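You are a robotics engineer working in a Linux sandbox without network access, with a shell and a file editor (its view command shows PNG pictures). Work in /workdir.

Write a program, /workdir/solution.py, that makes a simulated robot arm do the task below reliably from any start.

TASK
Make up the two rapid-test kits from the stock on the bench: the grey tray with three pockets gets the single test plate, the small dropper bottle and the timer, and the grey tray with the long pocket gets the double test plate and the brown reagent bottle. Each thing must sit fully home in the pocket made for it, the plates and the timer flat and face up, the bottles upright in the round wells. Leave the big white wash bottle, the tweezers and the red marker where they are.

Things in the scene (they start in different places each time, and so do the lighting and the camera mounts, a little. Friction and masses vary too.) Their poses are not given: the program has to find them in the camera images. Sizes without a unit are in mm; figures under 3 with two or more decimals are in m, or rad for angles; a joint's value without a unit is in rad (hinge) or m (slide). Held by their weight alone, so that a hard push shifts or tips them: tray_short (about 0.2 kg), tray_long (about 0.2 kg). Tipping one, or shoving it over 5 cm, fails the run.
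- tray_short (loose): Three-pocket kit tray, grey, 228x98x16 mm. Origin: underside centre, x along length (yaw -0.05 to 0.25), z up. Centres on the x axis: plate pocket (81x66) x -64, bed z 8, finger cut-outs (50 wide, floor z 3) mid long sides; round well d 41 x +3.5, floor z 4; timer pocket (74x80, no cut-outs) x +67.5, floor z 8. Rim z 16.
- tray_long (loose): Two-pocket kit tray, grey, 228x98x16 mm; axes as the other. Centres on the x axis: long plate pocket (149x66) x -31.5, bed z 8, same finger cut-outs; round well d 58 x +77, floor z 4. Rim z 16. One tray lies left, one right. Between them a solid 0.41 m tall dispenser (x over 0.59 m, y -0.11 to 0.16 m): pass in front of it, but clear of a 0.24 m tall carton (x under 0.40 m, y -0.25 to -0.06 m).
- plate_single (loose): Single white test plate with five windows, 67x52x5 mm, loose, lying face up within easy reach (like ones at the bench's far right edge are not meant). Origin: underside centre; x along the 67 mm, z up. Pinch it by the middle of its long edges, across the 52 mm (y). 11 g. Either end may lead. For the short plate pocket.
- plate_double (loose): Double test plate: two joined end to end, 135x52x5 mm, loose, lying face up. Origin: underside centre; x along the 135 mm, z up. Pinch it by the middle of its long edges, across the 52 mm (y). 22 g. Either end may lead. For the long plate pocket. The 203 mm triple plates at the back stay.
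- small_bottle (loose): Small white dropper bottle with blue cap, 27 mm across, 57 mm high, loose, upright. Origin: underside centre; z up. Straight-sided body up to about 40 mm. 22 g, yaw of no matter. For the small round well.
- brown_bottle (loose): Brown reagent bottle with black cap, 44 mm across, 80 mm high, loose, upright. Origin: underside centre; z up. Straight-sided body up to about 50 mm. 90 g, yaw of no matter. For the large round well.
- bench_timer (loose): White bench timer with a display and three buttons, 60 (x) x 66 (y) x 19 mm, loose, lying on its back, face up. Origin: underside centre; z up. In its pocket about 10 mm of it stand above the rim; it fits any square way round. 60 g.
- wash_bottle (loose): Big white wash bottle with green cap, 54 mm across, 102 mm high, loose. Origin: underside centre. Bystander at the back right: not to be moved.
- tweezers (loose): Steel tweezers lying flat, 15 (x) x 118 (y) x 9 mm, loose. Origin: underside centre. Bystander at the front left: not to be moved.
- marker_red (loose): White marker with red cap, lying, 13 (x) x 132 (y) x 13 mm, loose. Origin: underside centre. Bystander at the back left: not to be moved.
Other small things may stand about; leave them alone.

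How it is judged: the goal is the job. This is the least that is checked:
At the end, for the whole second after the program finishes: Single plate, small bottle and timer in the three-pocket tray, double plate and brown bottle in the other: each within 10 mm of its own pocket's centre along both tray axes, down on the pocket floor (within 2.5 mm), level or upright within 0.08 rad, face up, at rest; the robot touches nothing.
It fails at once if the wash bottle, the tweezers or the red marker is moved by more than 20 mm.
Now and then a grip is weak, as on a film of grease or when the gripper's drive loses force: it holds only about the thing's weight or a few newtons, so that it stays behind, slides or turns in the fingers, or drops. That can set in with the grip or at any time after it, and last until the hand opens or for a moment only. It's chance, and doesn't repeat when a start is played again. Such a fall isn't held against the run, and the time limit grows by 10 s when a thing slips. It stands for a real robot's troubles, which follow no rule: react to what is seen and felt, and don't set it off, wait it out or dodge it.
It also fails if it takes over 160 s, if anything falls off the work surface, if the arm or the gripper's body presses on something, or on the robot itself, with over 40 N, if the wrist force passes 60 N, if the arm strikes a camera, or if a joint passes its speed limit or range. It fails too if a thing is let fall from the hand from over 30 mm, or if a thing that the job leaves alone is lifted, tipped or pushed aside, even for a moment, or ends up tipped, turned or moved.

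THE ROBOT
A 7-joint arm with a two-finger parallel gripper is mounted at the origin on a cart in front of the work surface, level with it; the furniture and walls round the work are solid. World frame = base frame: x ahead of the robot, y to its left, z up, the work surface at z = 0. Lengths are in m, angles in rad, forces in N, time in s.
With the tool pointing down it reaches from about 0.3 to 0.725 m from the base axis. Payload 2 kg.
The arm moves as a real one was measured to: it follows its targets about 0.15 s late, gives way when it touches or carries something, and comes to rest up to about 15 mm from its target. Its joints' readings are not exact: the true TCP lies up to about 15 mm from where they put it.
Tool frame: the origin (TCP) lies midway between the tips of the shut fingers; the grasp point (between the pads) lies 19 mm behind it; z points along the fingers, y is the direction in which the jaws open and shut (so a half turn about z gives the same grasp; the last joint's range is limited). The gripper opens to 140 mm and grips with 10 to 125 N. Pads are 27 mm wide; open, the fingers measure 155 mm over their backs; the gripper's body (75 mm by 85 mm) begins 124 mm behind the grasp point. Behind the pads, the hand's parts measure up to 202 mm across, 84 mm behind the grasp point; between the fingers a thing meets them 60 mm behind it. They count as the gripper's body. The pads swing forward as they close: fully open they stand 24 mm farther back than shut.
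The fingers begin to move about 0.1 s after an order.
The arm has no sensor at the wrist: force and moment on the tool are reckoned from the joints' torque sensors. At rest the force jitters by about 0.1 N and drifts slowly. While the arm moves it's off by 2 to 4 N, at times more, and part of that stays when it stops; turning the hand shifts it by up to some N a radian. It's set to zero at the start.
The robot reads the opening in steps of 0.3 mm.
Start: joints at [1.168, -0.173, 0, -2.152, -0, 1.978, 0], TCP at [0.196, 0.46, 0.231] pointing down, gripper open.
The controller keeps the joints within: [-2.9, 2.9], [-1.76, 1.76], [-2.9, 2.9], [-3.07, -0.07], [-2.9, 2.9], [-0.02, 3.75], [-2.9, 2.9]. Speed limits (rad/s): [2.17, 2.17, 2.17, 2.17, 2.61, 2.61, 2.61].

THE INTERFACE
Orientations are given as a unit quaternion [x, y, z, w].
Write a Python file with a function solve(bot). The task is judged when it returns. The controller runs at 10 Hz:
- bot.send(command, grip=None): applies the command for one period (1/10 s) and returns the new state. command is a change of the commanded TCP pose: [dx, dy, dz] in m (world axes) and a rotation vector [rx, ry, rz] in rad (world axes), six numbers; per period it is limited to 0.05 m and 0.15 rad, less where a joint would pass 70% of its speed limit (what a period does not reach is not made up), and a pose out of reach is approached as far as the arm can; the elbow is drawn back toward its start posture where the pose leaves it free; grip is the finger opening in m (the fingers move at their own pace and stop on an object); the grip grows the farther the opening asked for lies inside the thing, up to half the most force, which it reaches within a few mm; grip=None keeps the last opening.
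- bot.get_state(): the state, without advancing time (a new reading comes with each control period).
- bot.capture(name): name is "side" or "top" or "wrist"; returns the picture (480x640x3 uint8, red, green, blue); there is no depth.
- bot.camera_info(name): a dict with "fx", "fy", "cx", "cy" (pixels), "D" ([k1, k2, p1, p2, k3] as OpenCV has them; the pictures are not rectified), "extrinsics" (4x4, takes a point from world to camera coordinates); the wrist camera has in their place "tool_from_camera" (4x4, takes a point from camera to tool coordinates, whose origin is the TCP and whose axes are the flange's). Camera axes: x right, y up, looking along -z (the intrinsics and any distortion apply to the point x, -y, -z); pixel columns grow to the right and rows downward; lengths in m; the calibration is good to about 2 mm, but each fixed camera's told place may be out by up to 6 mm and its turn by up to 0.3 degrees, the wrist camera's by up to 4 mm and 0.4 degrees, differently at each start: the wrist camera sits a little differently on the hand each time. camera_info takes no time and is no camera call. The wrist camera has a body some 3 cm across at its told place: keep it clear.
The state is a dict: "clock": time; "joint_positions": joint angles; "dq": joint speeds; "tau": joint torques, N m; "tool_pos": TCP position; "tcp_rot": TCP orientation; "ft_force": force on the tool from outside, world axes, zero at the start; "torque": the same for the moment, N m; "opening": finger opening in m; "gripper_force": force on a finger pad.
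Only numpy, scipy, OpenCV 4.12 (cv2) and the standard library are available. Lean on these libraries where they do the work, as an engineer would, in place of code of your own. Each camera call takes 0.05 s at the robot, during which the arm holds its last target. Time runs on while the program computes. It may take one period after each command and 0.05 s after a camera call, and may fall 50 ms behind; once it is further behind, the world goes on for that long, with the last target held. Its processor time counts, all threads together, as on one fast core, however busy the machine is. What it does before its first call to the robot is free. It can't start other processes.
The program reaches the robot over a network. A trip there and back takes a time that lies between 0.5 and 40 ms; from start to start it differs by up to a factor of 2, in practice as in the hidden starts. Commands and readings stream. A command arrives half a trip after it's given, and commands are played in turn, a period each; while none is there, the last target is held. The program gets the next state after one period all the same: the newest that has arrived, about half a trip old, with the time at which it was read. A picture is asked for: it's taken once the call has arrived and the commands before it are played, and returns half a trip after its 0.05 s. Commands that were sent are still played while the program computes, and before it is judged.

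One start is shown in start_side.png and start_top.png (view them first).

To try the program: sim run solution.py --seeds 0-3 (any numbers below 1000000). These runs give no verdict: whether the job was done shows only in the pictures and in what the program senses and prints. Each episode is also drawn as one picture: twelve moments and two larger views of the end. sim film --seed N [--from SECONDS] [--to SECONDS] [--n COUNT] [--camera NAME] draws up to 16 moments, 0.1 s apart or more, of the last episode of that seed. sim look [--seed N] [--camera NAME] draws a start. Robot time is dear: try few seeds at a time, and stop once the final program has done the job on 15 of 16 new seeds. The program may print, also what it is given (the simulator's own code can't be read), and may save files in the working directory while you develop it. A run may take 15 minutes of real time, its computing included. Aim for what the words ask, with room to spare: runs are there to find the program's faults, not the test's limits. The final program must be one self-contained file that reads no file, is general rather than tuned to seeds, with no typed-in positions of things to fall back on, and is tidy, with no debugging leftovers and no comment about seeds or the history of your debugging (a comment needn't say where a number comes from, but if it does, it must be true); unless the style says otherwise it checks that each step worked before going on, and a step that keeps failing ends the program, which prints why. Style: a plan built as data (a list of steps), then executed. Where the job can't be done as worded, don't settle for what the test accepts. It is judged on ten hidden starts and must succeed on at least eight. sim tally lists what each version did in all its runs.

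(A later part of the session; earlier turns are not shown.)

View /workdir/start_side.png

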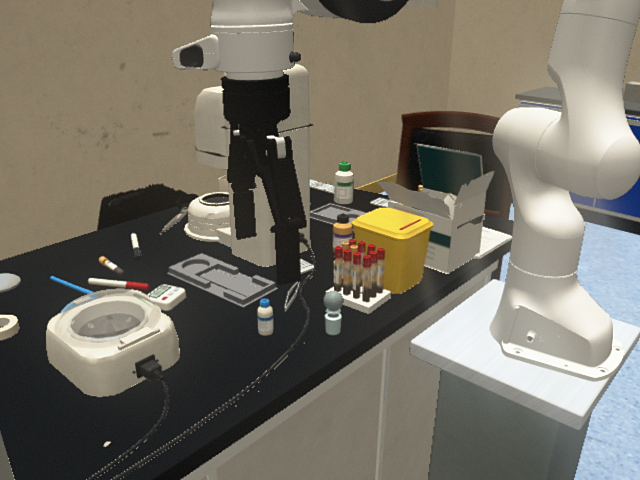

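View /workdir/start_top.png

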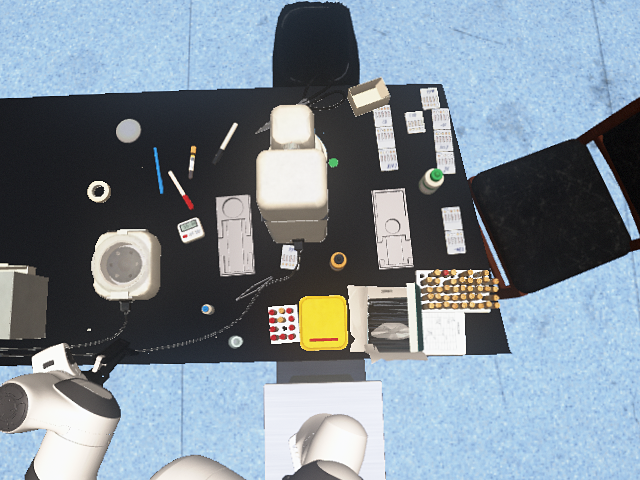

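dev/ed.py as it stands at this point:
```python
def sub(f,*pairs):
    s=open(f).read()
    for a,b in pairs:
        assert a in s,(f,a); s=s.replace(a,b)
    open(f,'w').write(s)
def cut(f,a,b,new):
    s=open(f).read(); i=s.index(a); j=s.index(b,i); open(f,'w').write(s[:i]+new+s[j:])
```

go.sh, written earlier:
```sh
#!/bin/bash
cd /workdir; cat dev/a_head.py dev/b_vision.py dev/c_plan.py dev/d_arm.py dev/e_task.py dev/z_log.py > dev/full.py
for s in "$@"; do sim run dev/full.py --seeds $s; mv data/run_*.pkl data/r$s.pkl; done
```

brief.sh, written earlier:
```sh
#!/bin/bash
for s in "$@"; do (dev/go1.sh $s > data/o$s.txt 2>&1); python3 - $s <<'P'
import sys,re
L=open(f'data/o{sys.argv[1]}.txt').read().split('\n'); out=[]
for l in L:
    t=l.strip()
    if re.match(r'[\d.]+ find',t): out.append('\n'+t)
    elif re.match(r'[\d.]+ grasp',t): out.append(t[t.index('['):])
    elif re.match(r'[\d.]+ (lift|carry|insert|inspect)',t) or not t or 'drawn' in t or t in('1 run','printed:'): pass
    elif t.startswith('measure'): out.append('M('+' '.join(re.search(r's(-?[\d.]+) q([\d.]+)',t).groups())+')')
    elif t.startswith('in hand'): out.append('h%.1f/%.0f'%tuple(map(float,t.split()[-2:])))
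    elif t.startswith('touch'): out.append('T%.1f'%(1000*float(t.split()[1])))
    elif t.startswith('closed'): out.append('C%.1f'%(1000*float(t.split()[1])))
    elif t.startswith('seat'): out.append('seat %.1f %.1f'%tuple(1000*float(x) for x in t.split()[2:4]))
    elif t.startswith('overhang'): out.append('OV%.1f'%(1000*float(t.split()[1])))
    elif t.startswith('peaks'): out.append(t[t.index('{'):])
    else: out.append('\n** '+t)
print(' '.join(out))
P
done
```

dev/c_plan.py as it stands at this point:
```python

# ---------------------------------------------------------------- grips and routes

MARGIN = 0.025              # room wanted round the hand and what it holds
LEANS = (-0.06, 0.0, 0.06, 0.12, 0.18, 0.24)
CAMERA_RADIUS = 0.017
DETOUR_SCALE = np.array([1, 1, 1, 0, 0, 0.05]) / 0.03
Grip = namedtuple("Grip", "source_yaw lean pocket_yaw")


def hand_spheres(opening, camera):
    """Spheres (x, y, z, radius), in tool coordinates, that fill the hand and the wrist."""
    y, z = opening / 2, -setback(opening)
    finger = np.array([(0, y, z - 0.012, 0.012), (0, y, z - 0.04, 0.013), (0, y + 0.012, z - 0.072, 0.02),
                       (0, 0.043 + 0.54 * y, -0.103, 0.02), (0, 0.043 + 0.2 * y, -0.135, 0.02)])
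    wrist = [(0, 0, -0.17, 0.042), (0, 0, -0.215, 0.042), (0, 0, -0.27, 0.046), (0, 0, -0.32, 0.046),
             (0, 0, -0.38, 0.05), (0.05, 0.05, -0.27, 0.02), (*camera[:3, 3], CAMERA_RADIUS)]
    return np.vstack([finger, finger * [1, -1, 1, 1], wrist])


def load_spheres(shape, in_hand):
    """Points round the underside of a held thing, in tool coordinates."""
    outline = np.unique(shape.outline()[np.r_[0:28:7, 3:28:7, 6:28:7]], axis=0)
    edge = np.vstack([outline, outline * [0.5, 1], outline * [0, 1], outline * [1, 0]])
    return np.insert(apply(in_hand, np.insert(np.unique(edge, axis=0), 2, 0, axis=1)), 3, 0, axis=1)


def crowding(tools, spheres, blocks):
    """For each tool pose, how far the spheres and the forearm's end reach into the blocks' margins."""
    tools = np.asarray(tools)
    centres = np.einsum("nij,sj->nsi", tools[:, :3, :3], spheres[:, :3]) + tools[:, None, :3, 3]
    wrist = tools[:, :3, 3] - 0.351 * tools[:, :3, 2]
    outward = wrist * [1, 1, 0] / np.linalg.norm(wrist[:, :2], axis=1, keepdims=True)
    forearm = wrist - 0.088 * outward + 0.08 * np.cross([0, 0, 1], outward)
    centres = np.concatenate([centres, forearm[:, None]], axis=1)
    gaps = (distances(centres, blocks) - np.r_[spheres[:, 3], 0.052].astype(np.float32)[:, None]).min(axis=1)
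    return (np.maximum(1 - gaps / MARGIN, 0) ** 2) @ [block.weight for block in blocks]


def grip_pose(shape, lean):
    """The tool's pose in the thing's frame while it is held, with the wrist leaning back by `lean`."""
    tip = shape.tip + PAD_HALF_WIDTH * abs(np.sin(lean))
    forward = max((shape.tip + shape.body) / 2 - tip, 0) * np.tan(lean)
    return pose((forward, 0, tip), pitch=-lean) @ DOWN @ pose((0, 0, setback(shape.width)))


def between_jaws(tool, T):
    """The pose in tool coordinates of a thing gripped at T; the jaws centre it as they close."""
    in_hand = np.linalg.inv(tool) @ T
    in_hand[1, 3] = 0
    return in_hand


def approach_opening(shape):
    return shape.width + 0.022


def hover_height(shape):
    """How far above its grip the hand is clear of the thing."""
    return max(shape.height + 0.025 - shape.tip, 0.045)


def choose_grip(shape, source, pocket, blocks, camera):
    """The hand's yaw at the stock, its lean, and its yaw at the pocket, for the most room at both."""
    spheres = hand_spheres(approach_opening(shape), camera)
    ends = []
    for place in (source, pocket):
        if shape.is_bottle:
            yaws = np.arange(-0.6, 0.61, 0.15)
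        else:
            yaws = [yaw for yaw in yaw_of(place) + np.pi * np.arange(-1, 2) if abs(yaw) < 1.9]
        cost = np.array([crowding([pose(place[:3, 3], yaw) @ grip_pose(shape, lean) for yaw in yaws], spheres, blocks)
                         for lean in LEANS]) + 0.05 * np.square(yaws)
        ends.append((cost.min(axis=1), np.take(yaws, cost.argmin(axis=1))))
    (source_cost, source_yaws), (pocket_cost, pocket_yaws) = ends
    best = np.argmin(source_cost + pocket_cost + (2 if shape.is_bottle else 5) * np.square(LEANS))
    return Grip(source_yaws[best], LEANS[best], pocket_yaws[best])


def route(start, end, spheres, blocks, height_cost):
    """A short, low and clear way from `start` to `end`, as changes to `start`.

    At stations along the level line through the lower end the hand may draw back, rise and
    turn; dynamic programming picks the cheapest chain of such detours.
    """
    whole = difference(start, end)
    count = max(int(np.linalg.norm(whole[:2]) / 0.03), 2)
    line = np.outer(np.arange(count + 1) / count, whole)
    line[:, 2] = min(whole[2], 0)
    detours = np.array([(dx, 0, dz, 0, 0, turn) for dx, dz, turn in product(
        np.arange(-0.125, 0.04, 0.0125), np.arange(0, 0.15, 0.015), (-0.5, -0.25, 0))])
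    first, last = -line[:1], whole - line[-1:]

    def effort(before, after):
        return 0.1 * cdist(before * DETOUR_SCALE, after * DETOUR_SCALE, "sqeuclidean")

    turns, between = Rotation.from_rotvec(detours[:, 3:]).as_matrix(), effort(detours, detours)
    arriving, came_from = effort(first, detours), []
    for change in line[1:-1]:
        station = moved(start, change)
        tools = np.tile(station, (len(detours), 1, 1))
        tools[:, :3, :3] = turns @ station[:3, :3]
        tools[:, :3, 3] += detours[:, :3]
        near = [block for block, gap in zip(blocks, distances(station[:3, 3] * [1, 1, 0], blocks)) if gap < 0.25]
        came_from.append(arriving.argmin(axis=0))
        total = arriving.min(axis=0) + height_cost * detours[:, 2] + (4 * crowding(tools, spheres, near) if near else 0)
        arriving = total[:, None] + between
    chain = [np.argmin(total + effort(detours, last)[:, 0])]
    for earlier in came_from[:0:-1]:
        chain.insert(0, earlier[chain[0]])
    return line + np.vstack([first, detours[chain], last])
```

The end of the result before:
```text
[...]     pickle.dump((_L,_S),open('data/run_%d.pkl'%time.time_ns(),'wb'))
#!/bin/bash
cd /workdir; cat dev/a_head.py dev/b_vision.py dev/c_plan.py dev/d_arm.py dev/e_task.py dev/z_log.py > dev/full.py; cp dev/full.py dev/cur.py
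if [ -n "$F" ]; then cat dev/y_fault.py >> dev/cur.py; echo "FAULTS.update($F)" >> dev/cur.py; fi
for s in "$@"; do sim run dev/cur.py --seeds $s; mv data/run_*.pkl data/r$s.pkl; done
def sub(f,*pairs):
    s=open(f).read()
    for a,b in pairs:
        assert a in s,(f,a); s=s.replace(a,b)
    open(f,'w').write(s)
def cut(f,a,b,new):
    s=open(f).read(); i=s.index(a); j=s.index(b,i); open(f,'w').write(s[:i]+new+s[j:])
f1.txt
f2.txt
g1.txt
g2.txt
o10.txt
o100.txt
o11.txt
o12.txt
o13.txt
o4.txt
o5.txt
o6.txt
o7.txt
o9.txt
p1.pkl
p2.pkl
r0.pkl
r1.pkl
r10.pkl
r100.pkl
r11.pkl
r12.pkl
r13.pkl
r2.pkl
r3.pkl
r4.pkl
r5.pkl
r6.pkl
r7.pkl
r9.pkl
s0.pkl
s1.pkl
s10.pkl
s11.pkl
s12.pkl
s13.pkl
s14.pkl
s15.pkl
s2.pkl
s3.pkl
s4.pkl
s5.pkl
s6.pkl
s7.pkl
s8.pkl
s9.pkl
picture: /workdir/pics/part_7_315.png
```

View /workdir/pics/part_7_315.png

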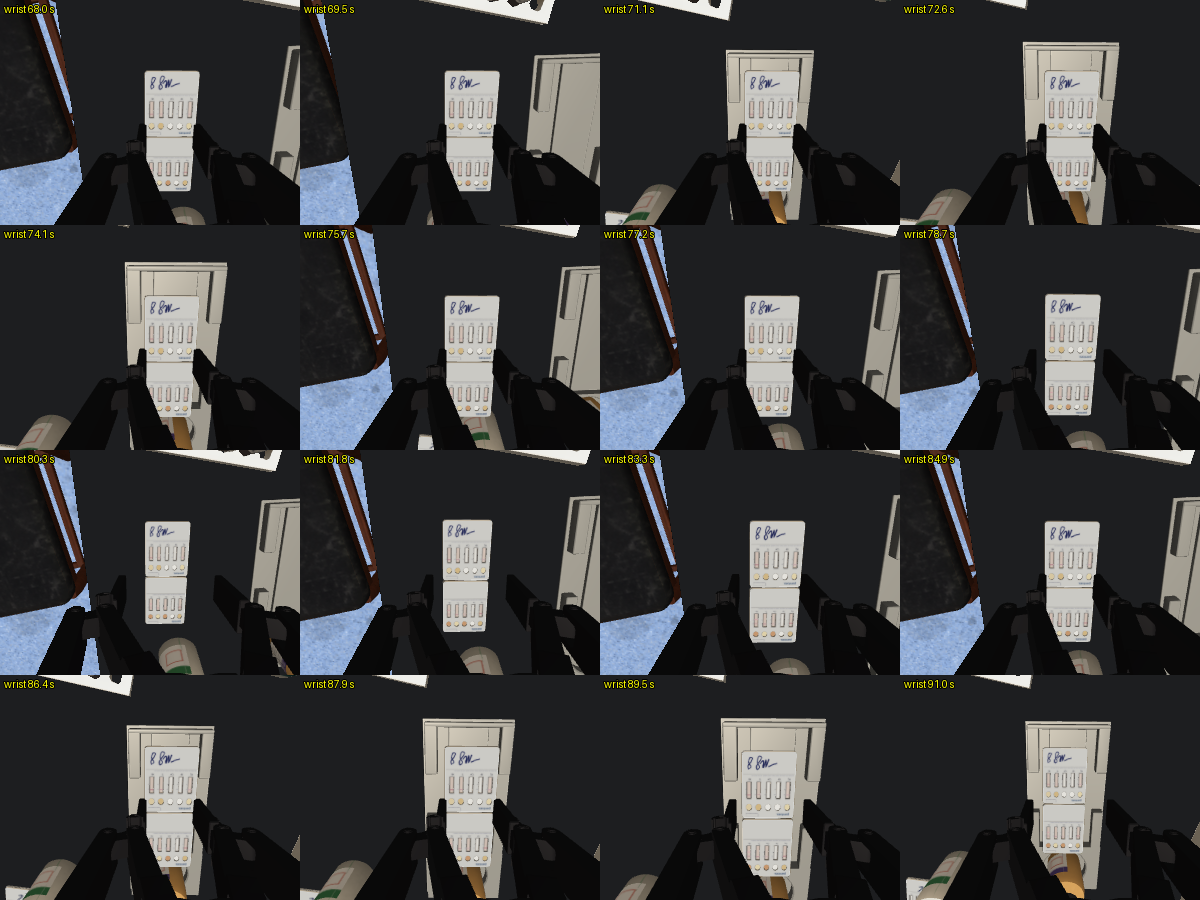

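```bash
cd /workdir; dev/brief.sh 315; grep -n "measure tray" data/o315.txt; cat dev/show.py; python3 dev/show.py 315 measure
```

View /workdir/pics/m.png

```text

** seed 315: ran (97.27 s, 5.02 s of it while the program computed) {'wrist_N': 21.73, 'joint_speed': 0.71} 
0.0 find single plate M(0.84 0.93) [0.15, 0.12, 0.17] T-1.3 C47.9 h0.0/63 h0.0/62 h0.0/62 M(0.38 0.99) M(0.38 0.98) h0.0/62 seat 0.4 0.3 M(0.47 0.96) OV1.2 
** single plate: in its pocket, 1 mm off centre 
16.8 find timer M(0.88 1.00) [0.3, -0.06, 0.18] T0.5 C59.2 h0.0/63 h0.0/63 h0.0/63 seat 0.5 0.1 M(0.68 0.90) OV0.7 
** timer: in its pocket, 1 mm off centre 
33.3 find brown bottle M(0.54 0.86) [0.0, 0.18, -0.15] C40.6 h0.0/62 h0.0/62 h0.0/62 M(0.46 0.90) h0.0/62 seat 2.0 2.0 M(0.60 0.94) OV2.0 
** brown bottle: in its pocket, 2 mm off centre 
50.9 find double plate M(0.89 0.99) [0.1, 0.12, 0.17] T-0.8 C47.6 h0.0/65 h0.0/64 h0.0/64 M(0.48 0.93) M(0.33 0.80) h0.0/64 seat 6.1 3.6 M(0.42 0.93) OV14.2 
** inspect double plate: it does not lie right in its pocket 
64.6 find double plate M(0.63 0.90) M(0.48 0.87) [0.17, 0.18, 0.18] T3.1 C47.6 h0.0/64 h0.0/63 h0.0/63 M(0.46 0.93) M(0.27 0.94) h0.0/63 seat 0.2 -10.1 M(0.53 0.96) OV4.4 
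** double plate: in its pocket, 4 mm off centre 
76.5 find small bottle M(1.00 1.00) [0.0, 0.18, 0.15] T0.2 C23.2 h0.0/62 h0.0/62 h0.0/62 M(0.50 0.83) h0.0/62 seat 1.6 -1.5 M(1.00 0.98) OV1.7 
** small bottle: in its pocket, 2 mm off centre 
** Both kits are made up.
14:        measure tray s0.38 q0.99 [584.9 241.2   5.6] d [14.9  3.8  5.6  0.   0.   8.3]
48:        measure tray s0.46 q0.90 [ 587.  -208.6    5.3] d [11.6 -5.   5.3  0.   0.  -0.8]
66:        measure tray s0.48 q0.93 [ 586.8 -209.6    5.7] d [-0.3 -1.1  0.4  0.   0.   7.2]
76:        measure tray s0.63 q0.90 [ 586.8 -210.9    5.7] d [ 0.1 -1.3  0.1  0.   0.  -2.8]
86:        measure tray s0.46 q0.93 [ 592.1 -209.3    5.7] d [ 5.2  1.6 -0.1  0.   0.  34.3]
105:        measure tray s0.50 q0.83 [584.1 239.2   4.8] d [-0.7 -2.  -0.9  0.   0.  -7.7]
import sys,pickle; sys.path.insert(0,'dev')
from full import *
import full; sys.modules['program']=full
SH={s.name:s for s in list(POCKETS)+[TRAY]}
def mk(d):
    v=View.__new__(View); v.__dict__=dict(d); v.image=cv2.imdecode(d['image'],1); v.clear=cv2.imdecode(d['clear'],0); return v
def load(s): return pickle.load(open(f'data/r{s}.pkl','rb'))
def draw(im,v,solids,T,c=(0,255,0)):
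    p,n=silhouette(v,solids,T)
    if len(p):
      for q in v.project(apply(T,p)): cv2.circle(im,tuple(q.round().astype(int)),1,c,-1)
def sheet(o,n=4,f='pics/m.png',sc=1):
    o=o+[o[0]*0]*(-len(o)%n); cv2.imwrite(f,cv2.resize(np.vstack([np.hstack(o[i:i+n]) for i in range(0,len(o),n)]),None,fx=sc,fy=sc,interpolation=cv2.INTER_AREA))
def trace(S,t0,t1):
    np.set_printoptions(precision=1,suppress=True,linewidth=200)
    for c,s,g in S:
        if t0<=s['clock']<=t1: print('%.2f'%s['clock'],c*1000,s['tool_pos']*1000,(Rotation.from_quat(s['tcp_rot'])*Rotation.from_euler('x',np.pi)).as_rotvec()*1000,s['ft_force'],'%.1f %.1f'%(s['opening']*1000,s['gripper_force']),g)
if __name__=='__main__':
    L,S=load(sys.argv[1]); t0,t1=(map(float,sys.argv[3:5]) if len(sys.argv)>3 else (0,999))
    if sys.argv[2]=='trace': trace(S,t0,t1)
    else:
        o=[]
        for tag,t,a in L:
            if not t0<=t<=t1 or (sys.argv[2]!='all' and tag not in sys.argv[2].split(',')): continue
            for x in a:
                if isinstance(x,dict) and 'image' in x:
                    v=mk(x); im=v.image[...,::-1].copy()
                    if len(a)==6: v.clear[4:-4,4:-4]=1; draw(im,v,[SH[a[5]].solid],a[2])
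                    cv2.putText(im,'%s %.1f %s'%(tag,t,'q%.2f'%a[1] if len(a)==6 else ''),(90,100),0,.6,(0,255,255),1); o.append(im[80:420,80:580] if tag!='recover' else cv2.resize(im,(500,340)))
        sheet(o)
```

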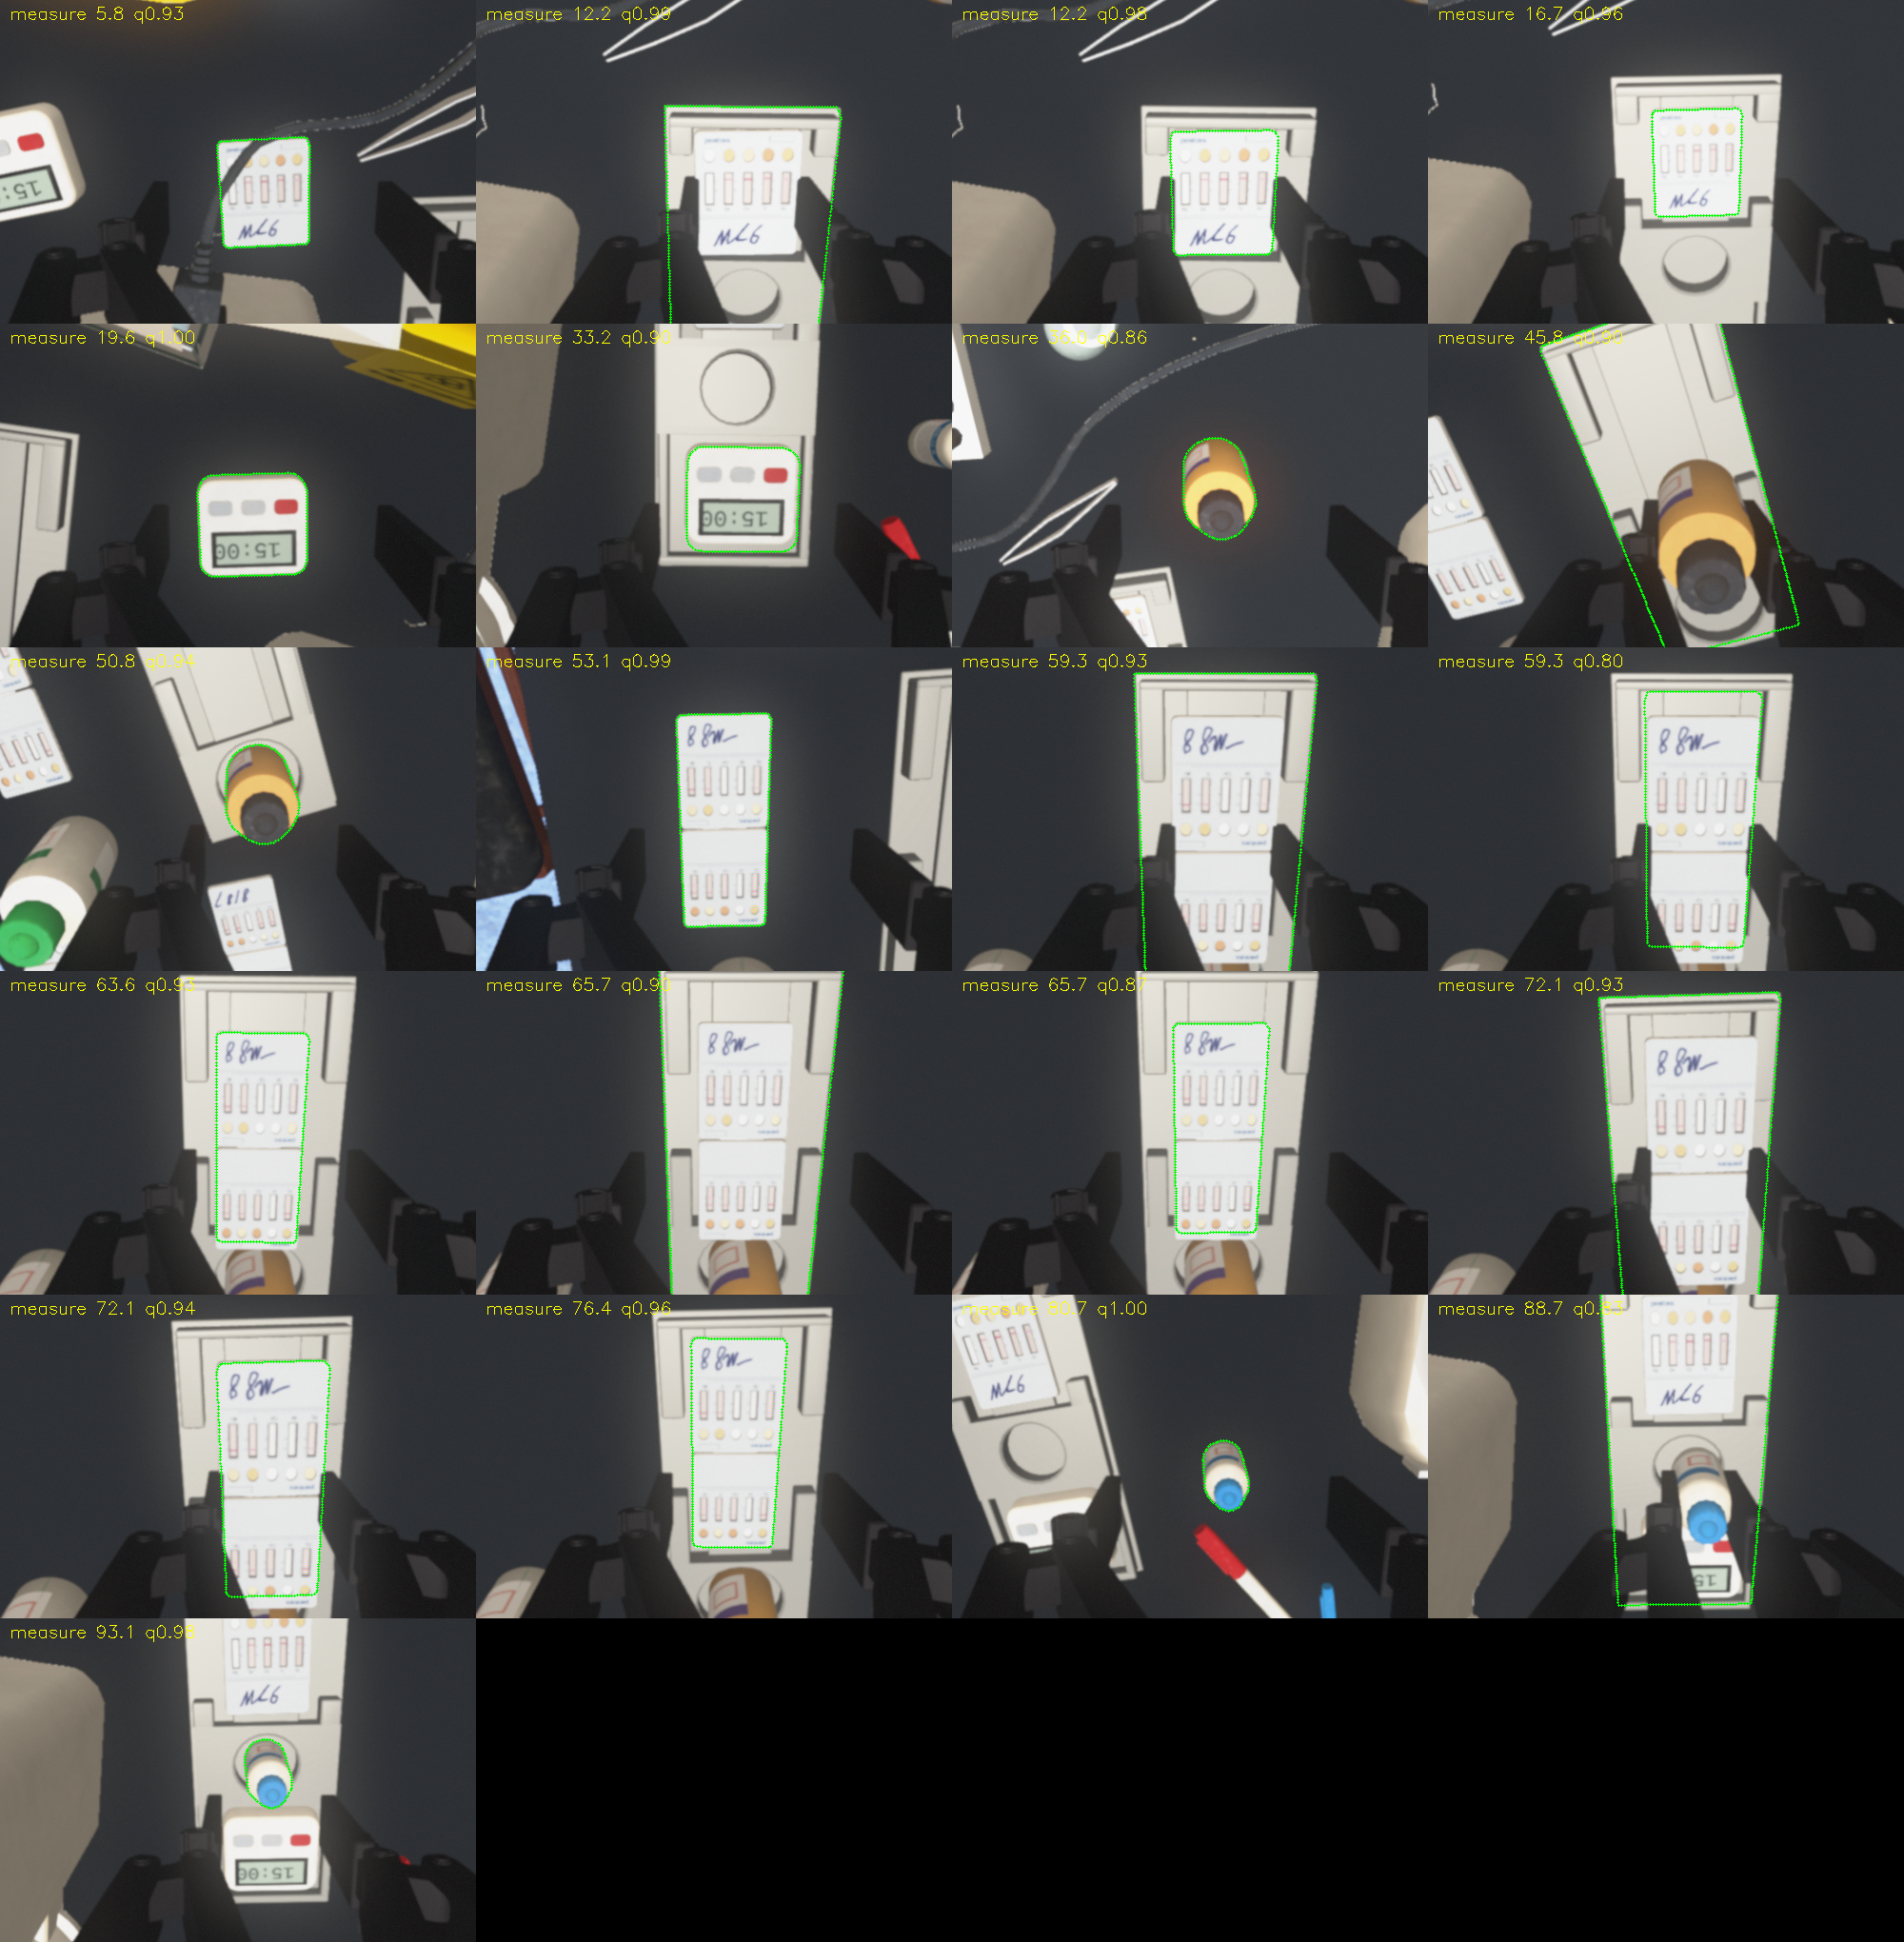

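```bash
cd /workdir; cat > dev/t13.py <<'E'
import sys,pickle,time,glob; sys.path.insert(0,'dev')
from show import *
np.set_printoptions(precision=1,suppress=True,linewidth=200)
K=Kitter.__new__(Kitter); K.on_tray=lambda T:False
import full; full.LOG=lambda *a:None
for s in sys.argv[1:]:
    L,S=load(s); step=None; lift=None
    for tag,t,a in L:
        if tag=='step': step=a[0]
        if tag=='in hand' and step=='lift': lift=a[-1]
        if tag=='measure' and step=='carry' and 'plate' in a[5] and lift is not None:
            v=mk(a[4]); w=mk(lift); sh=SH[a[5]]
            held=np.linalg.inv(w.from_world)@v.from_world@a[3]
            f=K.measure(w,sh,pose(held[:3,3],yaw_of(held)),0.005,0.06)
            old=np.linalg.inv(a[3])@a[2]
            if f is None: print(s,a[5],'None'); continue
            dz=f[2,3]-held[2,3]; new=np.linalg.inv(held)@w.at_level(f,held[2,3])
            print(s,a[5],'old',np.r_[old[:2,3],yaw_of(old)]*1000,'new',np.r_[new[:2,3],yaw_of(new)]*1000,'dz %.1f'%(dz*1000))
E
dev/go.sh; python3 dev/t13.py 4 5 6 7 9 10 11 12 13 100 315
cat > dev/t14.py <<'E'
import sys,pickle,time; sys.path.insert(0,'dev')
from full import *
import full
np.set_printoptions(precision=0,suppress=True,linewidth=200)
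class B:
    def __init__(s,k): s.d=pickle.load(open(f'data/s{k}.pkl','rb'))
    def get_state(s): return s.d['s']
    def camera_info(s,n): return s.d[n][0]
    def capture(s,n): return s.d[n][1]
def gaps(Ts,sp,blocks):
    Ts=np.array(Ts); c=np.einsum("nij,sj->nsi",Ts[:,:3,:3],sp[:,:3])+Ts[:,None,:3,3]
    return (distances(c,blocks)-sp[:,3,None]).min(axis=1)*1000
rng=np.random.default_rng(0); rows=[]; tt=[]; cpu=[]; zs=[]
for k in range(16):
  K0=Kitter(B(k))
  for rep in range(3):
    K=deepcopy(K0); arm=K.arm; path=[]
    def step(goal,grip=None,gain=0): path.append(goal); arm.goals.append(goal)
    arm.step=step
    order=[s.shape for s in make_plan(K)[::6][:5]]
    if rep: order=[order[i] for i in rng.permutation(5)]
    total=0
    def go(T,sp,but,tag):
        global total
        path[:]=[arm.goal]; t=time.time(); K.travel(T); cpu.append(time.time()-t); total+=len(path)/10
        P=[moved(a,f*difference(a,b)) for a,b in zip(path,path[1:]) for f in (0,.33,.66)]+[path[-1]]
        bl=[b for b in K.blocks(but) if b.weight>=.3]
        g=gaps(P,sp,bl); lose=np.minimum(np.minimum(g[0],g[-1]),20)-g.min(axis=0); j=lose.argmax()
        rows.append((lose[j],g[:,j].min(),k,rep,tag,np.round(bl[j][:2],2).tolist(),round(bl[j].top,3),round(g[:,j].argmin()/len(g),2)))
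        if K.load and not rep: zs.append(np.mean([(p@K.load.in_hand)[2,3]>0.035 for p in path])*len(path)/10)
    seen=set()
    for sh in order:
        g=K.grip=choose_grip(sh,K.things[sh],K.pocket(sh),K.blocks(sh),K.camera)
        G=grip_pose(sh,g[1]); A=pose(K.things[sh][:3,3],g[0])@G; K.load=None
        go(raised(A,hover_height(sh)),hand_spheres(approach_opening(sh),K.camera),None,'find '+sh.name)
        K.load=Load(sh,np.linalg.inv(G),0,0,0,0); arm.goals.append(raised(A,.02))
        o=np.insert(np.vstack([sh.outline()*[a,b] for a in(1,.66,.33,0) for b in (1,.5,0)]),2,0,axis=1)
        sp=np.vstack([hand_spheres(sh.width,K.camera),np.insert(apply(K.load.in_hand,o),3,0,axis=1)])
        p=POCKETS[sh]
        if not(p.x>.02 and p.tray in seen): go(K.lookout(sh),sp,sh,'carry '+sh.name)
        if p.x>.02: go(raised(K.seat_pose(sh),APPROACH),sp,sh,'far '+sh.name)
        seen.add(p.tray); arm.goals.append(raised(K.seat_pose(sh),hover_height(sh))); K.things[sh]=K.pocket(sh)
    K.load=None; go(K.parking,hand_spheres(.07,K.camera),None,'park')
    if not rep: tt.append(total)
rows.sort(key=lambda r:r[1] if r[0]>2 else 99)
print(len(rows),'routes; travel time %.1f cpu %.3f, high time %.2f'%(np.mean(tt),np.mean(cpu),np.mean(zs)),'gap<0,5,10:',[sum(r[1]<x and r[0]>2 for r in rows) for x in (0,5,10)])
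for r in rows[:18]: print('lose %.0f gap %.0f'%r[:2],*r[2:])
E
time python3 dev/t14.py
```

```text
12 single plate old [-10.7 -28.9  -6.7] new [  4.9  -0.3 -11.2] dz 1.2
12 single plate old [2.5 0.  5.7] new [2.8 0.2 6. ] dz 0.6
12 double plate old [ 0.5  0.1 10.4] new [-0.6 -0.1 12.7] dz -0.5
13 single plate old [5.7 0.1 9.9] new [ 4.9 -0.2  9.8] dz 0.9
13 double plate old [ 1.9 -0.1  1.7] new [ 0.8 -0.3  3.4] dz -0.4
100 double plate old [ 0.6 -0.1 -3.3] new [-0.4 -0.2 -1.4] dz -0.7
100 single plate old [ 1.5  0.4 13.6] new [-0.4 -0.2  9.6] dz 2.2
315 single plate old [-0.8 -0.1 22.3] new [-1.9 -0.4 14.5] dz 1.6
315 double plate old [-9.  -0.8  6. ] new [ 2.3 -0.3  4.2] dz 0.3
315 double plate old [ 5.4  0.9 33.7] new [12.9  0.9 35. ] dz -2.4
574 routes; travel time 31.3 cpu 0.032, high time 1.95 gap<0,5,10: [np.int64(35), np.int64(46), np.int64(57)]
lose 3 gap -17 8 1 carry small bottle [0.48, 0.08] 0.057 0.12
lose 3 gap -17 12 0 carry small bottle [0.48, 0.08] 0.057 0.11
lose 3 gap -17 12 1 carry small bottle [0.48, 0.08] 0.057 0.11
lose 3 gap -17 12 2 carry small bottle [0.48, 0.08] 0.057 0.11
lose 3 gap -17 8 0 carry small bottle [0.48, 0.08] 0.057 0.16
lose 3 gap -17 8 2 carry small bottle [0.48, 0.08] 0.057 0.16
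lose 3 gap -16 14 0 carry small bottle [0.36, 0.33] 0.057 0.06
lose 3 gap -16 5 2 carry small bottle [0.36, 0.32] 0.057 0.06
lose 3 gap -16 9 0 carry small bottle [0.59, 0.37] 0.057 0.06
lose 3 gap -16 9 2 carry small bottle [0.59, 0.37] 0.057 0.06
lose 3 gap -16 3 0 carry small bottle [0.57, 0.36] 0.057 0.06
lose 3 gap -16 3 2 carry small bottle [0.57, 0.36] 0.057 0.06
lose 3 gap -16 9 1 carry small bottle [0.59, 0.37] 0.057 0.06
lose 3 gap -16 3 1 carry small bottle [0.57, 0.36] 0.057 0.06
lose 2 gap -16 6 0 carry small bottle [0.49, 0.08] 0.057 0.12
lose 2 gap -16 6 1 carry small bottle [0.49, 0.08] 0.057 0.12
lose 2 gap -16 6 2 carry small bottle [0.49, 0.08] 0.057 0.12
lose 2 gap -16 13 0 carry small bottle [0.49, 0.09] 0.057 0.09

real	1m2.337s
user	1m1.374s
sys	0m1.428s
```

```bash
cd /workdir; sed -i 's/K=deepcopy(K0); arm=K.arm/K=copy.copy(K0); K.things=dict(K0.things); K.arm=Arm(B(k)); arm=K.arm/; s/import sys,pickle,time;/import sys,pickle,time,copy;/' dev/t14.py; time python3 dev/t14.py
```

```text
574 routes; travel time 31.1 cpu 0.032, high time 1.77 gap<0,5,10: [np.int64(13), np.int64(24), np.int64(39)]
lose 32 gap -15 4 1 find double plate [0.74, 0.06] 0.41 0.24
lose 32 gap -15 4 2 find double plate [0.74, 0.06] 0.41 0.24
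lose 29 gap -14 11 0 far timer [0.74, 0.06] 0.41 0.77
lose 32 gap -12 11 2 far timer [0.55, 0.23] 0.061 0.81
lose 30 gap -12 6 1 find double plate [0.74, 0.06] 0.41 0.25
lose 32 gap -12 10 0 far timer [0.58, 0.23] 0.061 0.77
lose 32 gap -12 10 1 far timer [0.58, 0.23] 0.061 0.77
lose 32 gap -12 10 2 far timer [0.58, 0.23] 0.061 0.77
lose 31 gap -11 4 1 far timer [0.74, 0.06] 0.41 0.72
lose 31 gap -11 4 2 far timer [0.74, 0.06] 0.41 0.72
lose 26 gap -6 6 0 find small bottle [0.74, 0.06] 0.41 0.37
lose 17 gap -2 2 2 find double plate [0.74, 0.06] 0.41 0.22
lose 17 gap -2 2 1 find double plate [0.74, 0.06] 0.41 0.21
lose 19 gap 1 3 0 find single plate [0.74, 0.06] 0.41 0.22
lose 19 gap 1 3 1 find single plate [0.74, 0.06] 0.41 0.22
lose 19 gap 1 3 2 find single plate [0.74, 0.06] 0.41 0.22
lose 4 gap 1 8 0 carry single plate [0.3, -0.16] 0.24 0.15
lose 4 gap 1 8 1 carry single plate [0.3, -0.16] 0.24 0.15

real	1m1.958s
user	1m0.969s
sys	0m1.551s
```

```bash
cd /workdir/dev; cp c_plan.py c_plan.bak; cp d_arm.py d_arm.bak; cp e_task.py e_task.bak; python3 - <<'E'
from ed import *
sub('c_plan.py',
("""    count = max(int(np.linalg.norm(whole[:2]) / 0.03), 2)
    line = np.outer(np.arange(count + 1) / count, whole)
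""","""    count = int(np.linalg.norm(whole[:2]) / 0.025) + 8
    line = np.outer(np.sin(np.linspace(0, np.pi / 2, count)) ** 2, whole)
"""),
("""        return 0.1 * cdist(before * DETOUR_SCALE, after * DETOUR_SCALE, "sqeuclidean")
""","""        jump = cdist(before * DETOUR_SCALE, after * DETOUR_SCALE, "sqeuclidean")
        return 0.1 * (jump + jump ** 3)     # steep, so that no obstacle is leapt between two stations
"""),
("""    turn; dynamic programming picks the cheapest chain of such detours.
""","""    turn; dynamic programming picks the cheapest chain of such detours. The stations are
    closest together at the ends, where the way may have to run across the line.
"""),
("np.vstack([outline, outline * [0.5, 1], outline * [0, 1], outline * [1, 0]])","np.vstack([outline * scale for scale in ((1, 1), (0.5, 1), (0, 1), (1, 0), (0.5, 0), (0, 0))])"),
("Points round the underside","Points on the underside"),
)
E
cd ..; dev/go.sh; time python3 dev/t14.py
```

```text
574 routes; travel time 33.9 cpu 0.068, high time 1.95 gap<0,5,10: [np.int64(9), np.int64(11), np.int64(16)]
lose 25 gap -10 10 0 far timer [0.74, 0.06] 0.41 0.75
lose 25 gap -10 10 1 far timer [0.74, 0.06] 0.41 0.75
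lose 25 gap -10 10 2 far timer [0.74, 0.06] 0.41 0.75
lose 24 gap -4 4 1 far timer [0.74, 0.06] 0.41 0.69
lose 24 gap -4 4 2 far timer [0.74, 0.06] 0.41 0.69
lose 16 gap -1 11 0 far timer [0.74, 0.06] 0.41 0.75
lose 16 gap -1 11 2 far timer [0.74, 0.06] 0.41 0.74
lose 18 gap -1 4 1 find double plate [0.74, 0.06] 0.41 0.22
lose 18 gap -1 4 2 find double plate [0.74, 0.06] 0.41 0.22
lose 17 gap 3 3 1 far brown bottle [0.74, 0.06] 0.41 0.62
lose 17 gap 3 3 2 far brown bottle [0.74, 0.06] 0.41 0.62
lose 13 gap 7 0 1 find small bottle [0.36, 0.31] 0.057 0.77
lose 11 gap 7 6 1 find double plate [0.74, 0.06] 0.41 0.22
lose 12 gap 8 3 0 find single plate [0.74, 0.06] 0.41 0.21
lose 12 gap 8 3 1 find single plate [0.74, 0.06] 0.41 0.21
lose 12 gap 8 3 2 find single plate [0.74, 0.06] 0.41 0.21
lose 9 gap 11 10 1 park [0.58, 0.23] 0.061 0.26
lose 9 gap 11 6 2 park [0.57, 0.23] 0.061 0.17

real	1m23.059s
user	1m21.982s
sys	0m1.632s
```

```bash
cd /workdir; python3 - <<'E'
s=open('dev/t14.py').read()
s=s.replace("for k in range(16):","_r=full.route\ndef rr(a,b,*x,**y):\n    w=_r(a,b,*x,**y); rr.last=[moved(a,c) for c in w]; return w\nfull.route=rr\nfor k in (map(int,sys.argv[1:]) if sys.argv[1:] else range(16)):")
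s=s.replace("        rows.append(","        if sys.argv[1:] and g[:,j].min()<5 and lose[j]>5:\n            print(k,rep,tag)\n            for Q in (rr.last,path): print(np.array([np.r_[p[:3,3],yaw_of(p)]*1000 for p in Q]).T); print(gaps(Q,sp,bl)[:,j])\n        rows.append(")
open('dev/t14.py','w').write(s)
E
python3 dev/t14.py 10 | head -24;  python3 dev/t14.py 4 | head -40
```

```text
10 0 far timer
[[ 494.  482.  460.  453.  447.  443.  441.  439.  439.  438.  451.  463.  475.  486.  496.  517.  549.  592.  620.  646.]
 [ -40.  -38.  -33.  -24.  -11.    4.   21.   41.   62.   84.  107.  129.  150.  170.  187.  203.  215.  224.  229.  231.]
 [  27.   42.   42.   42.   27.   27.   27.   27.   27.   42.   42.   42.   57.   72.   87.  102.  102.  102.   87.   55.]
 [ 131. -120. -373. -127. -134.  108. -151. -161. -173. -184. -446. -458. -469. -479. -489. -497.   -3.   -8.  -11.  -12.]]
[25. 37. 60. 65. 70. 57. 72. 74. 75. 76. 69. 57. 48. 44. 39. 19. 10.  9. 14. 16.]
[[ 494.  494.  493.  492.  490.  486.  482.  477.  472.  466.  462.  458.  455.  452.  449.  447.  445.  444.  443.  442.  441.  440.  439.  439.  440.  443.  446.  451.  457.  464.  472.  481.
   489.  498.  508.  516.  523.  529.  534.  540.  546.  556.  570.  586.  603.  618.  630.  639.  643.  645.  646.]
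 [ -40.  -40.  -40.  -40.  -39.  -39.  -38.  -37.  -35.  -34.  -31.  -29.  -25.  -19.  -13.   -7.   -2.    3.    9.   15.   24.   35.   50.   65.   78.   89.   98.  107.  118.  131.  145.  159.
   172.  184.  194.  200.  204.  207.  209.  211.  213.  216.  219.  222.  226.  228.  230.  231.  231.  231.  231.]
 [  27.   27.   27.   29.   32.   35.   38.   40.   41.   42.   42.   41.   39.   36.   32.   29.   27.   27.   27.   27.   27.   28.   30.   33.   37.   40.   41.   42.   44.   48.   55.   64.
    75.   85.   93.   98.  101.  101.  102.  102.  102.  101.  100.   97.   91.   82.   72.   63.   57.   55.   55.]
 [ 131.  129.  117.   90.   42.  -22.  -94. -167. -232. -275. -284. -257. -208. -155. -101.  -47.    0.   22.    8.  -36.  -87. -130. -160. -185. -219. -268. -326. -382. -424. -450. -465. -474.
  -479. -479. -465. -431. -376. -308. -234. -161.  -96.  -48.  -21.  -10.   -9.  -10.  -11.  -11.  -12.  -12.  -12.]]
[25. 25. 25. 27. 29. 32. 37. 42. 48. 54. 58. 61. 63. 66. 69. 67. 63. 62. 62. 65. 68. 71. 73. 75. 76. 76. 73. 69. 63. 57. 50. 46. 43. 36. 26. 14.  4. -6. -9. -4.  2.  8.  8.  7. 10. 13. 14. 15. 16.
 16. 16.]
10 1 find double plate
[[ 646.  608.  557.  531.  517.  515.  512.  509.  506.  502.  498.  494.  490.  485.  481.  476.  471.  467.  475.  483.  491.  487.  484.  493.  490.  500.  510.  521.  532.  544.  556.]
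 [ 231.  230.  225.  217.  206.  192.  175.  155.  133.  109.   83.   55.   26.   -4.  -34.  -65.  -96. -127. -157. -186. -213. -239. -263. -285. -305. -322. -336. -347. -355. -360. -362.]
 [  60.   74.   74.   89.  104.  134.  164.  164.  164.  164.  164.  164.  164.  164.  164.  149.  134.  119.  104.   89.   89.   74.   59.   59.   44.   44.   44.   44.   44.   44.   44.]
 [ -12.  -11.   -9.   -5. -501. -495. -487. -479. -469. -459. -448. -436. -423. -410. -147. -134. -120. -107.  -94.  -82.  -70.  -59.  -48.  -39.  -30.  -23.  -17.  -12.   -9.   -7.  244.]]
[ 13.  12.  18.  11.  19.  21.  27.  26.  27.  31.  35.  38.  43.  47.  51.  61.  80.  97. 105. 117. 134. 158. 181. 197. 216. 228. 238. 246. 252. 255. 257.]
[[ 646.  645.  640.  628.  607.  582.  558.  541.  531.  526.  523.  521.  519.  516.  513.  510.  506.  501.  496.  491.  488.  485.  483.  480.  477.  475.  474.  475.  479.  483.  486.  490.
   496.  507.  521.  534.  545.  551.  554.  556.  556.  556.]
4 2 far timer
[[ 480.  468.  459.  452.  447.  456.  454.  453.  453.  454.  455.  456.  468.  480.  491.  500.  532.  562.  603.  642.]
 [ -36.  -34.  -29.  -20.   -7.    8.   25.   45.   66.   88.  111.  133.  154.  174.  191.  207.  219.  228.  233.  235.]
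 [  27.   42.   57.   72.   87.  102.  117.  117.  117.  117.  117.  117.  117.  102.   87.   72.   57.   57.   57.   55.]
 [ 131. -120. -123. -128. -136. -145. -405. -417. -430. -443. -456. -469. -482. -494. -504. -263.  -21.  -26.  -29.  -30.]]
[38. 50. 62. 73. 74. 60. 75. 76. 76. 75. 75. 74. 62. 52. 46. 20. 13. 20. 18. 20.]
[[ 480.  480.  479.  478.  475.  472.  467.  462.  457.  454.  453.  454.  454.  454.  454.  454.  454.  454.  456.  459.  464.  471.  478.  485.  490.  495.  499.  505.  512.  522.  533.  548.
   565.  583.  602.  618.  631.  638.  641.  642.]
 [ -36.  -36.  -36.  -36.  -35.  -34.  -32.  -27.  -19.  -10.   -0.    8.   15.   23.   34.   48.   66.   85.  104.  123.  140.  156.  170.  182.  191.  198.  203.  207.  211.  215.  219.  223.
   227.  230.  232.  234.  235.  235.  235.  235.]
 [  27.   27.   27.   29.   32.   37.   45.   56.   68.   81.   92.  101.  107.  112.  114.  116.  117.  117.  117.  116.  114.  109.  102.   94.   86.   80.   75.   71.   66.   63.   60.   58.
    57.   57.   56.   56.   55.   55.   55.   55.]
 [ 131.  129.  117.   90.   44.  -13.  -64. -101. -124. -142. -168. -210. -265. -323. -373. -407. -427. -441. -452. -463. -474. -482. -482. -469. -435. -381. -316. -247. -180. -120.  -73.  -44.
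   -31.  -28.  -29.  -30.  -30.  -30.  -30.  -30.]]
[38. 38. 39. 40. 42. 46. 52. 59. 67. 70. 68. 67. 69. 71. 73. 75. 76. 75. 74. 71. 66. 59. 53. 49. 41. 32. 23. 14.  6.  4.  9. 15. 18. 15. 17. 18. 19. 20. 20. 20.]
4 2 find brown bottle
[[ 642.  603.  560.  527.  492.  479.  477.  474.  471.  468.  466.  466.  468.  472.  480.  491.]
 [ 235.  234.  229.  222.  212.  199.  186.  171.  156.  141.  128.  116.  106.   98.   94.   92.]
 [  60.   60.   60.   60.   60.   75.   90.   90.   90.   90.   90.   90.  105.  105.  105.  106.]
 [ -30.  -30.  -29. -527. -525. -523. -520. -517. -515. -512. -510. -509. -507. -254.   -0.    0.]]
[ 19.  18.  22.  18.  56.  74.  82.  87.  92.  97.  96.  95.  92. 100.  88.  78.]
[[ 642.  640.  635.  623.  605.  584.  566.  554.  547.  541.  534.  525.  511.  497.  484.  475.  471.  469.  469.  470.  472.  474.  478.  482.  486.  489.  490.  491.]
 [ 235.  235.  235.  234.  233.  231.  229.  227.  226.  225.  223.  220.  213.  201.  184.  162.  141.  122.  110.  103.  100.   98.   96.   94.   93.   92.   92.   92.]
 [  60.   60.   60.   60.   60.   60.   60.   60.   60.   60.   60.   61.   64.   71.   79.   86.   92.   97.  101.  103.  104.  105.  105.  105.  106.  106.  106.  106.]
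 [ -30.  -30.  -30.  -32.  -40.  -62. -104. -164. -236. -312. -385. -447. -490. -511. -517. -514. -501. -475. -430. -367. -293. -215. -141.  -78.  -35.  -11.   -2.    0.]]
[19. 19. 19. 18. 17. 15. 18. 13.  7.  3.  6. 16. 34. 55. 76. 87. 95. 94. 95. 97. 98. 99. 97. 90. 84. 81. 79. 78.]
37 routes; travel time 27.3 cpu 0.056, high time 1.49 gap<0,5,10: [np.int64(0), np.int64(2), np.int64(2)]
lose 16 gap 3 4 2 find brown bottle [0.74, 0.06] 0.41 0.34
lose 16 gap 4 4 2 far timer [0.74, 0.06] 0.41 0.73
lose 3 gap 17 4 0 carry single plate [0.58, 0.24] 0.061 0.57
lose -10 gap 30 4 0 find brown bottle [0.49, 0.09] 0.08 0.88
lose -6 gap 26 4 0 carry brown bottle [0.48, -0.04] 0.019 0.3
lose -8 gap 28 4 0 far brown bottle [0.56, -0.2] 0.016 0.0
lose -4 gap 24 4 0 find double plate [0.64, -0.2] 0.084 0.41
lose 0 gap 19 4 0 carry double plate [0.64, -0.2] 0.084 0.99
lose -9 gap 29 4 0 find timer [0.3, -0.16] 0.24 0.71
lose 1 gap 12 4 0 carry timer [0.3, -0.16] 0.24 0.11
lose 0 gap 20 4 0 far timer [0.74, 0.06] 0.41 0.97
lose 1 gap 19 4 0 find small bottle [0.74, 0.06] 0.41 0.28
lose -4 gap 24 4 0 carry small bottle [0.57, 0.24] 0.016 0.43
```

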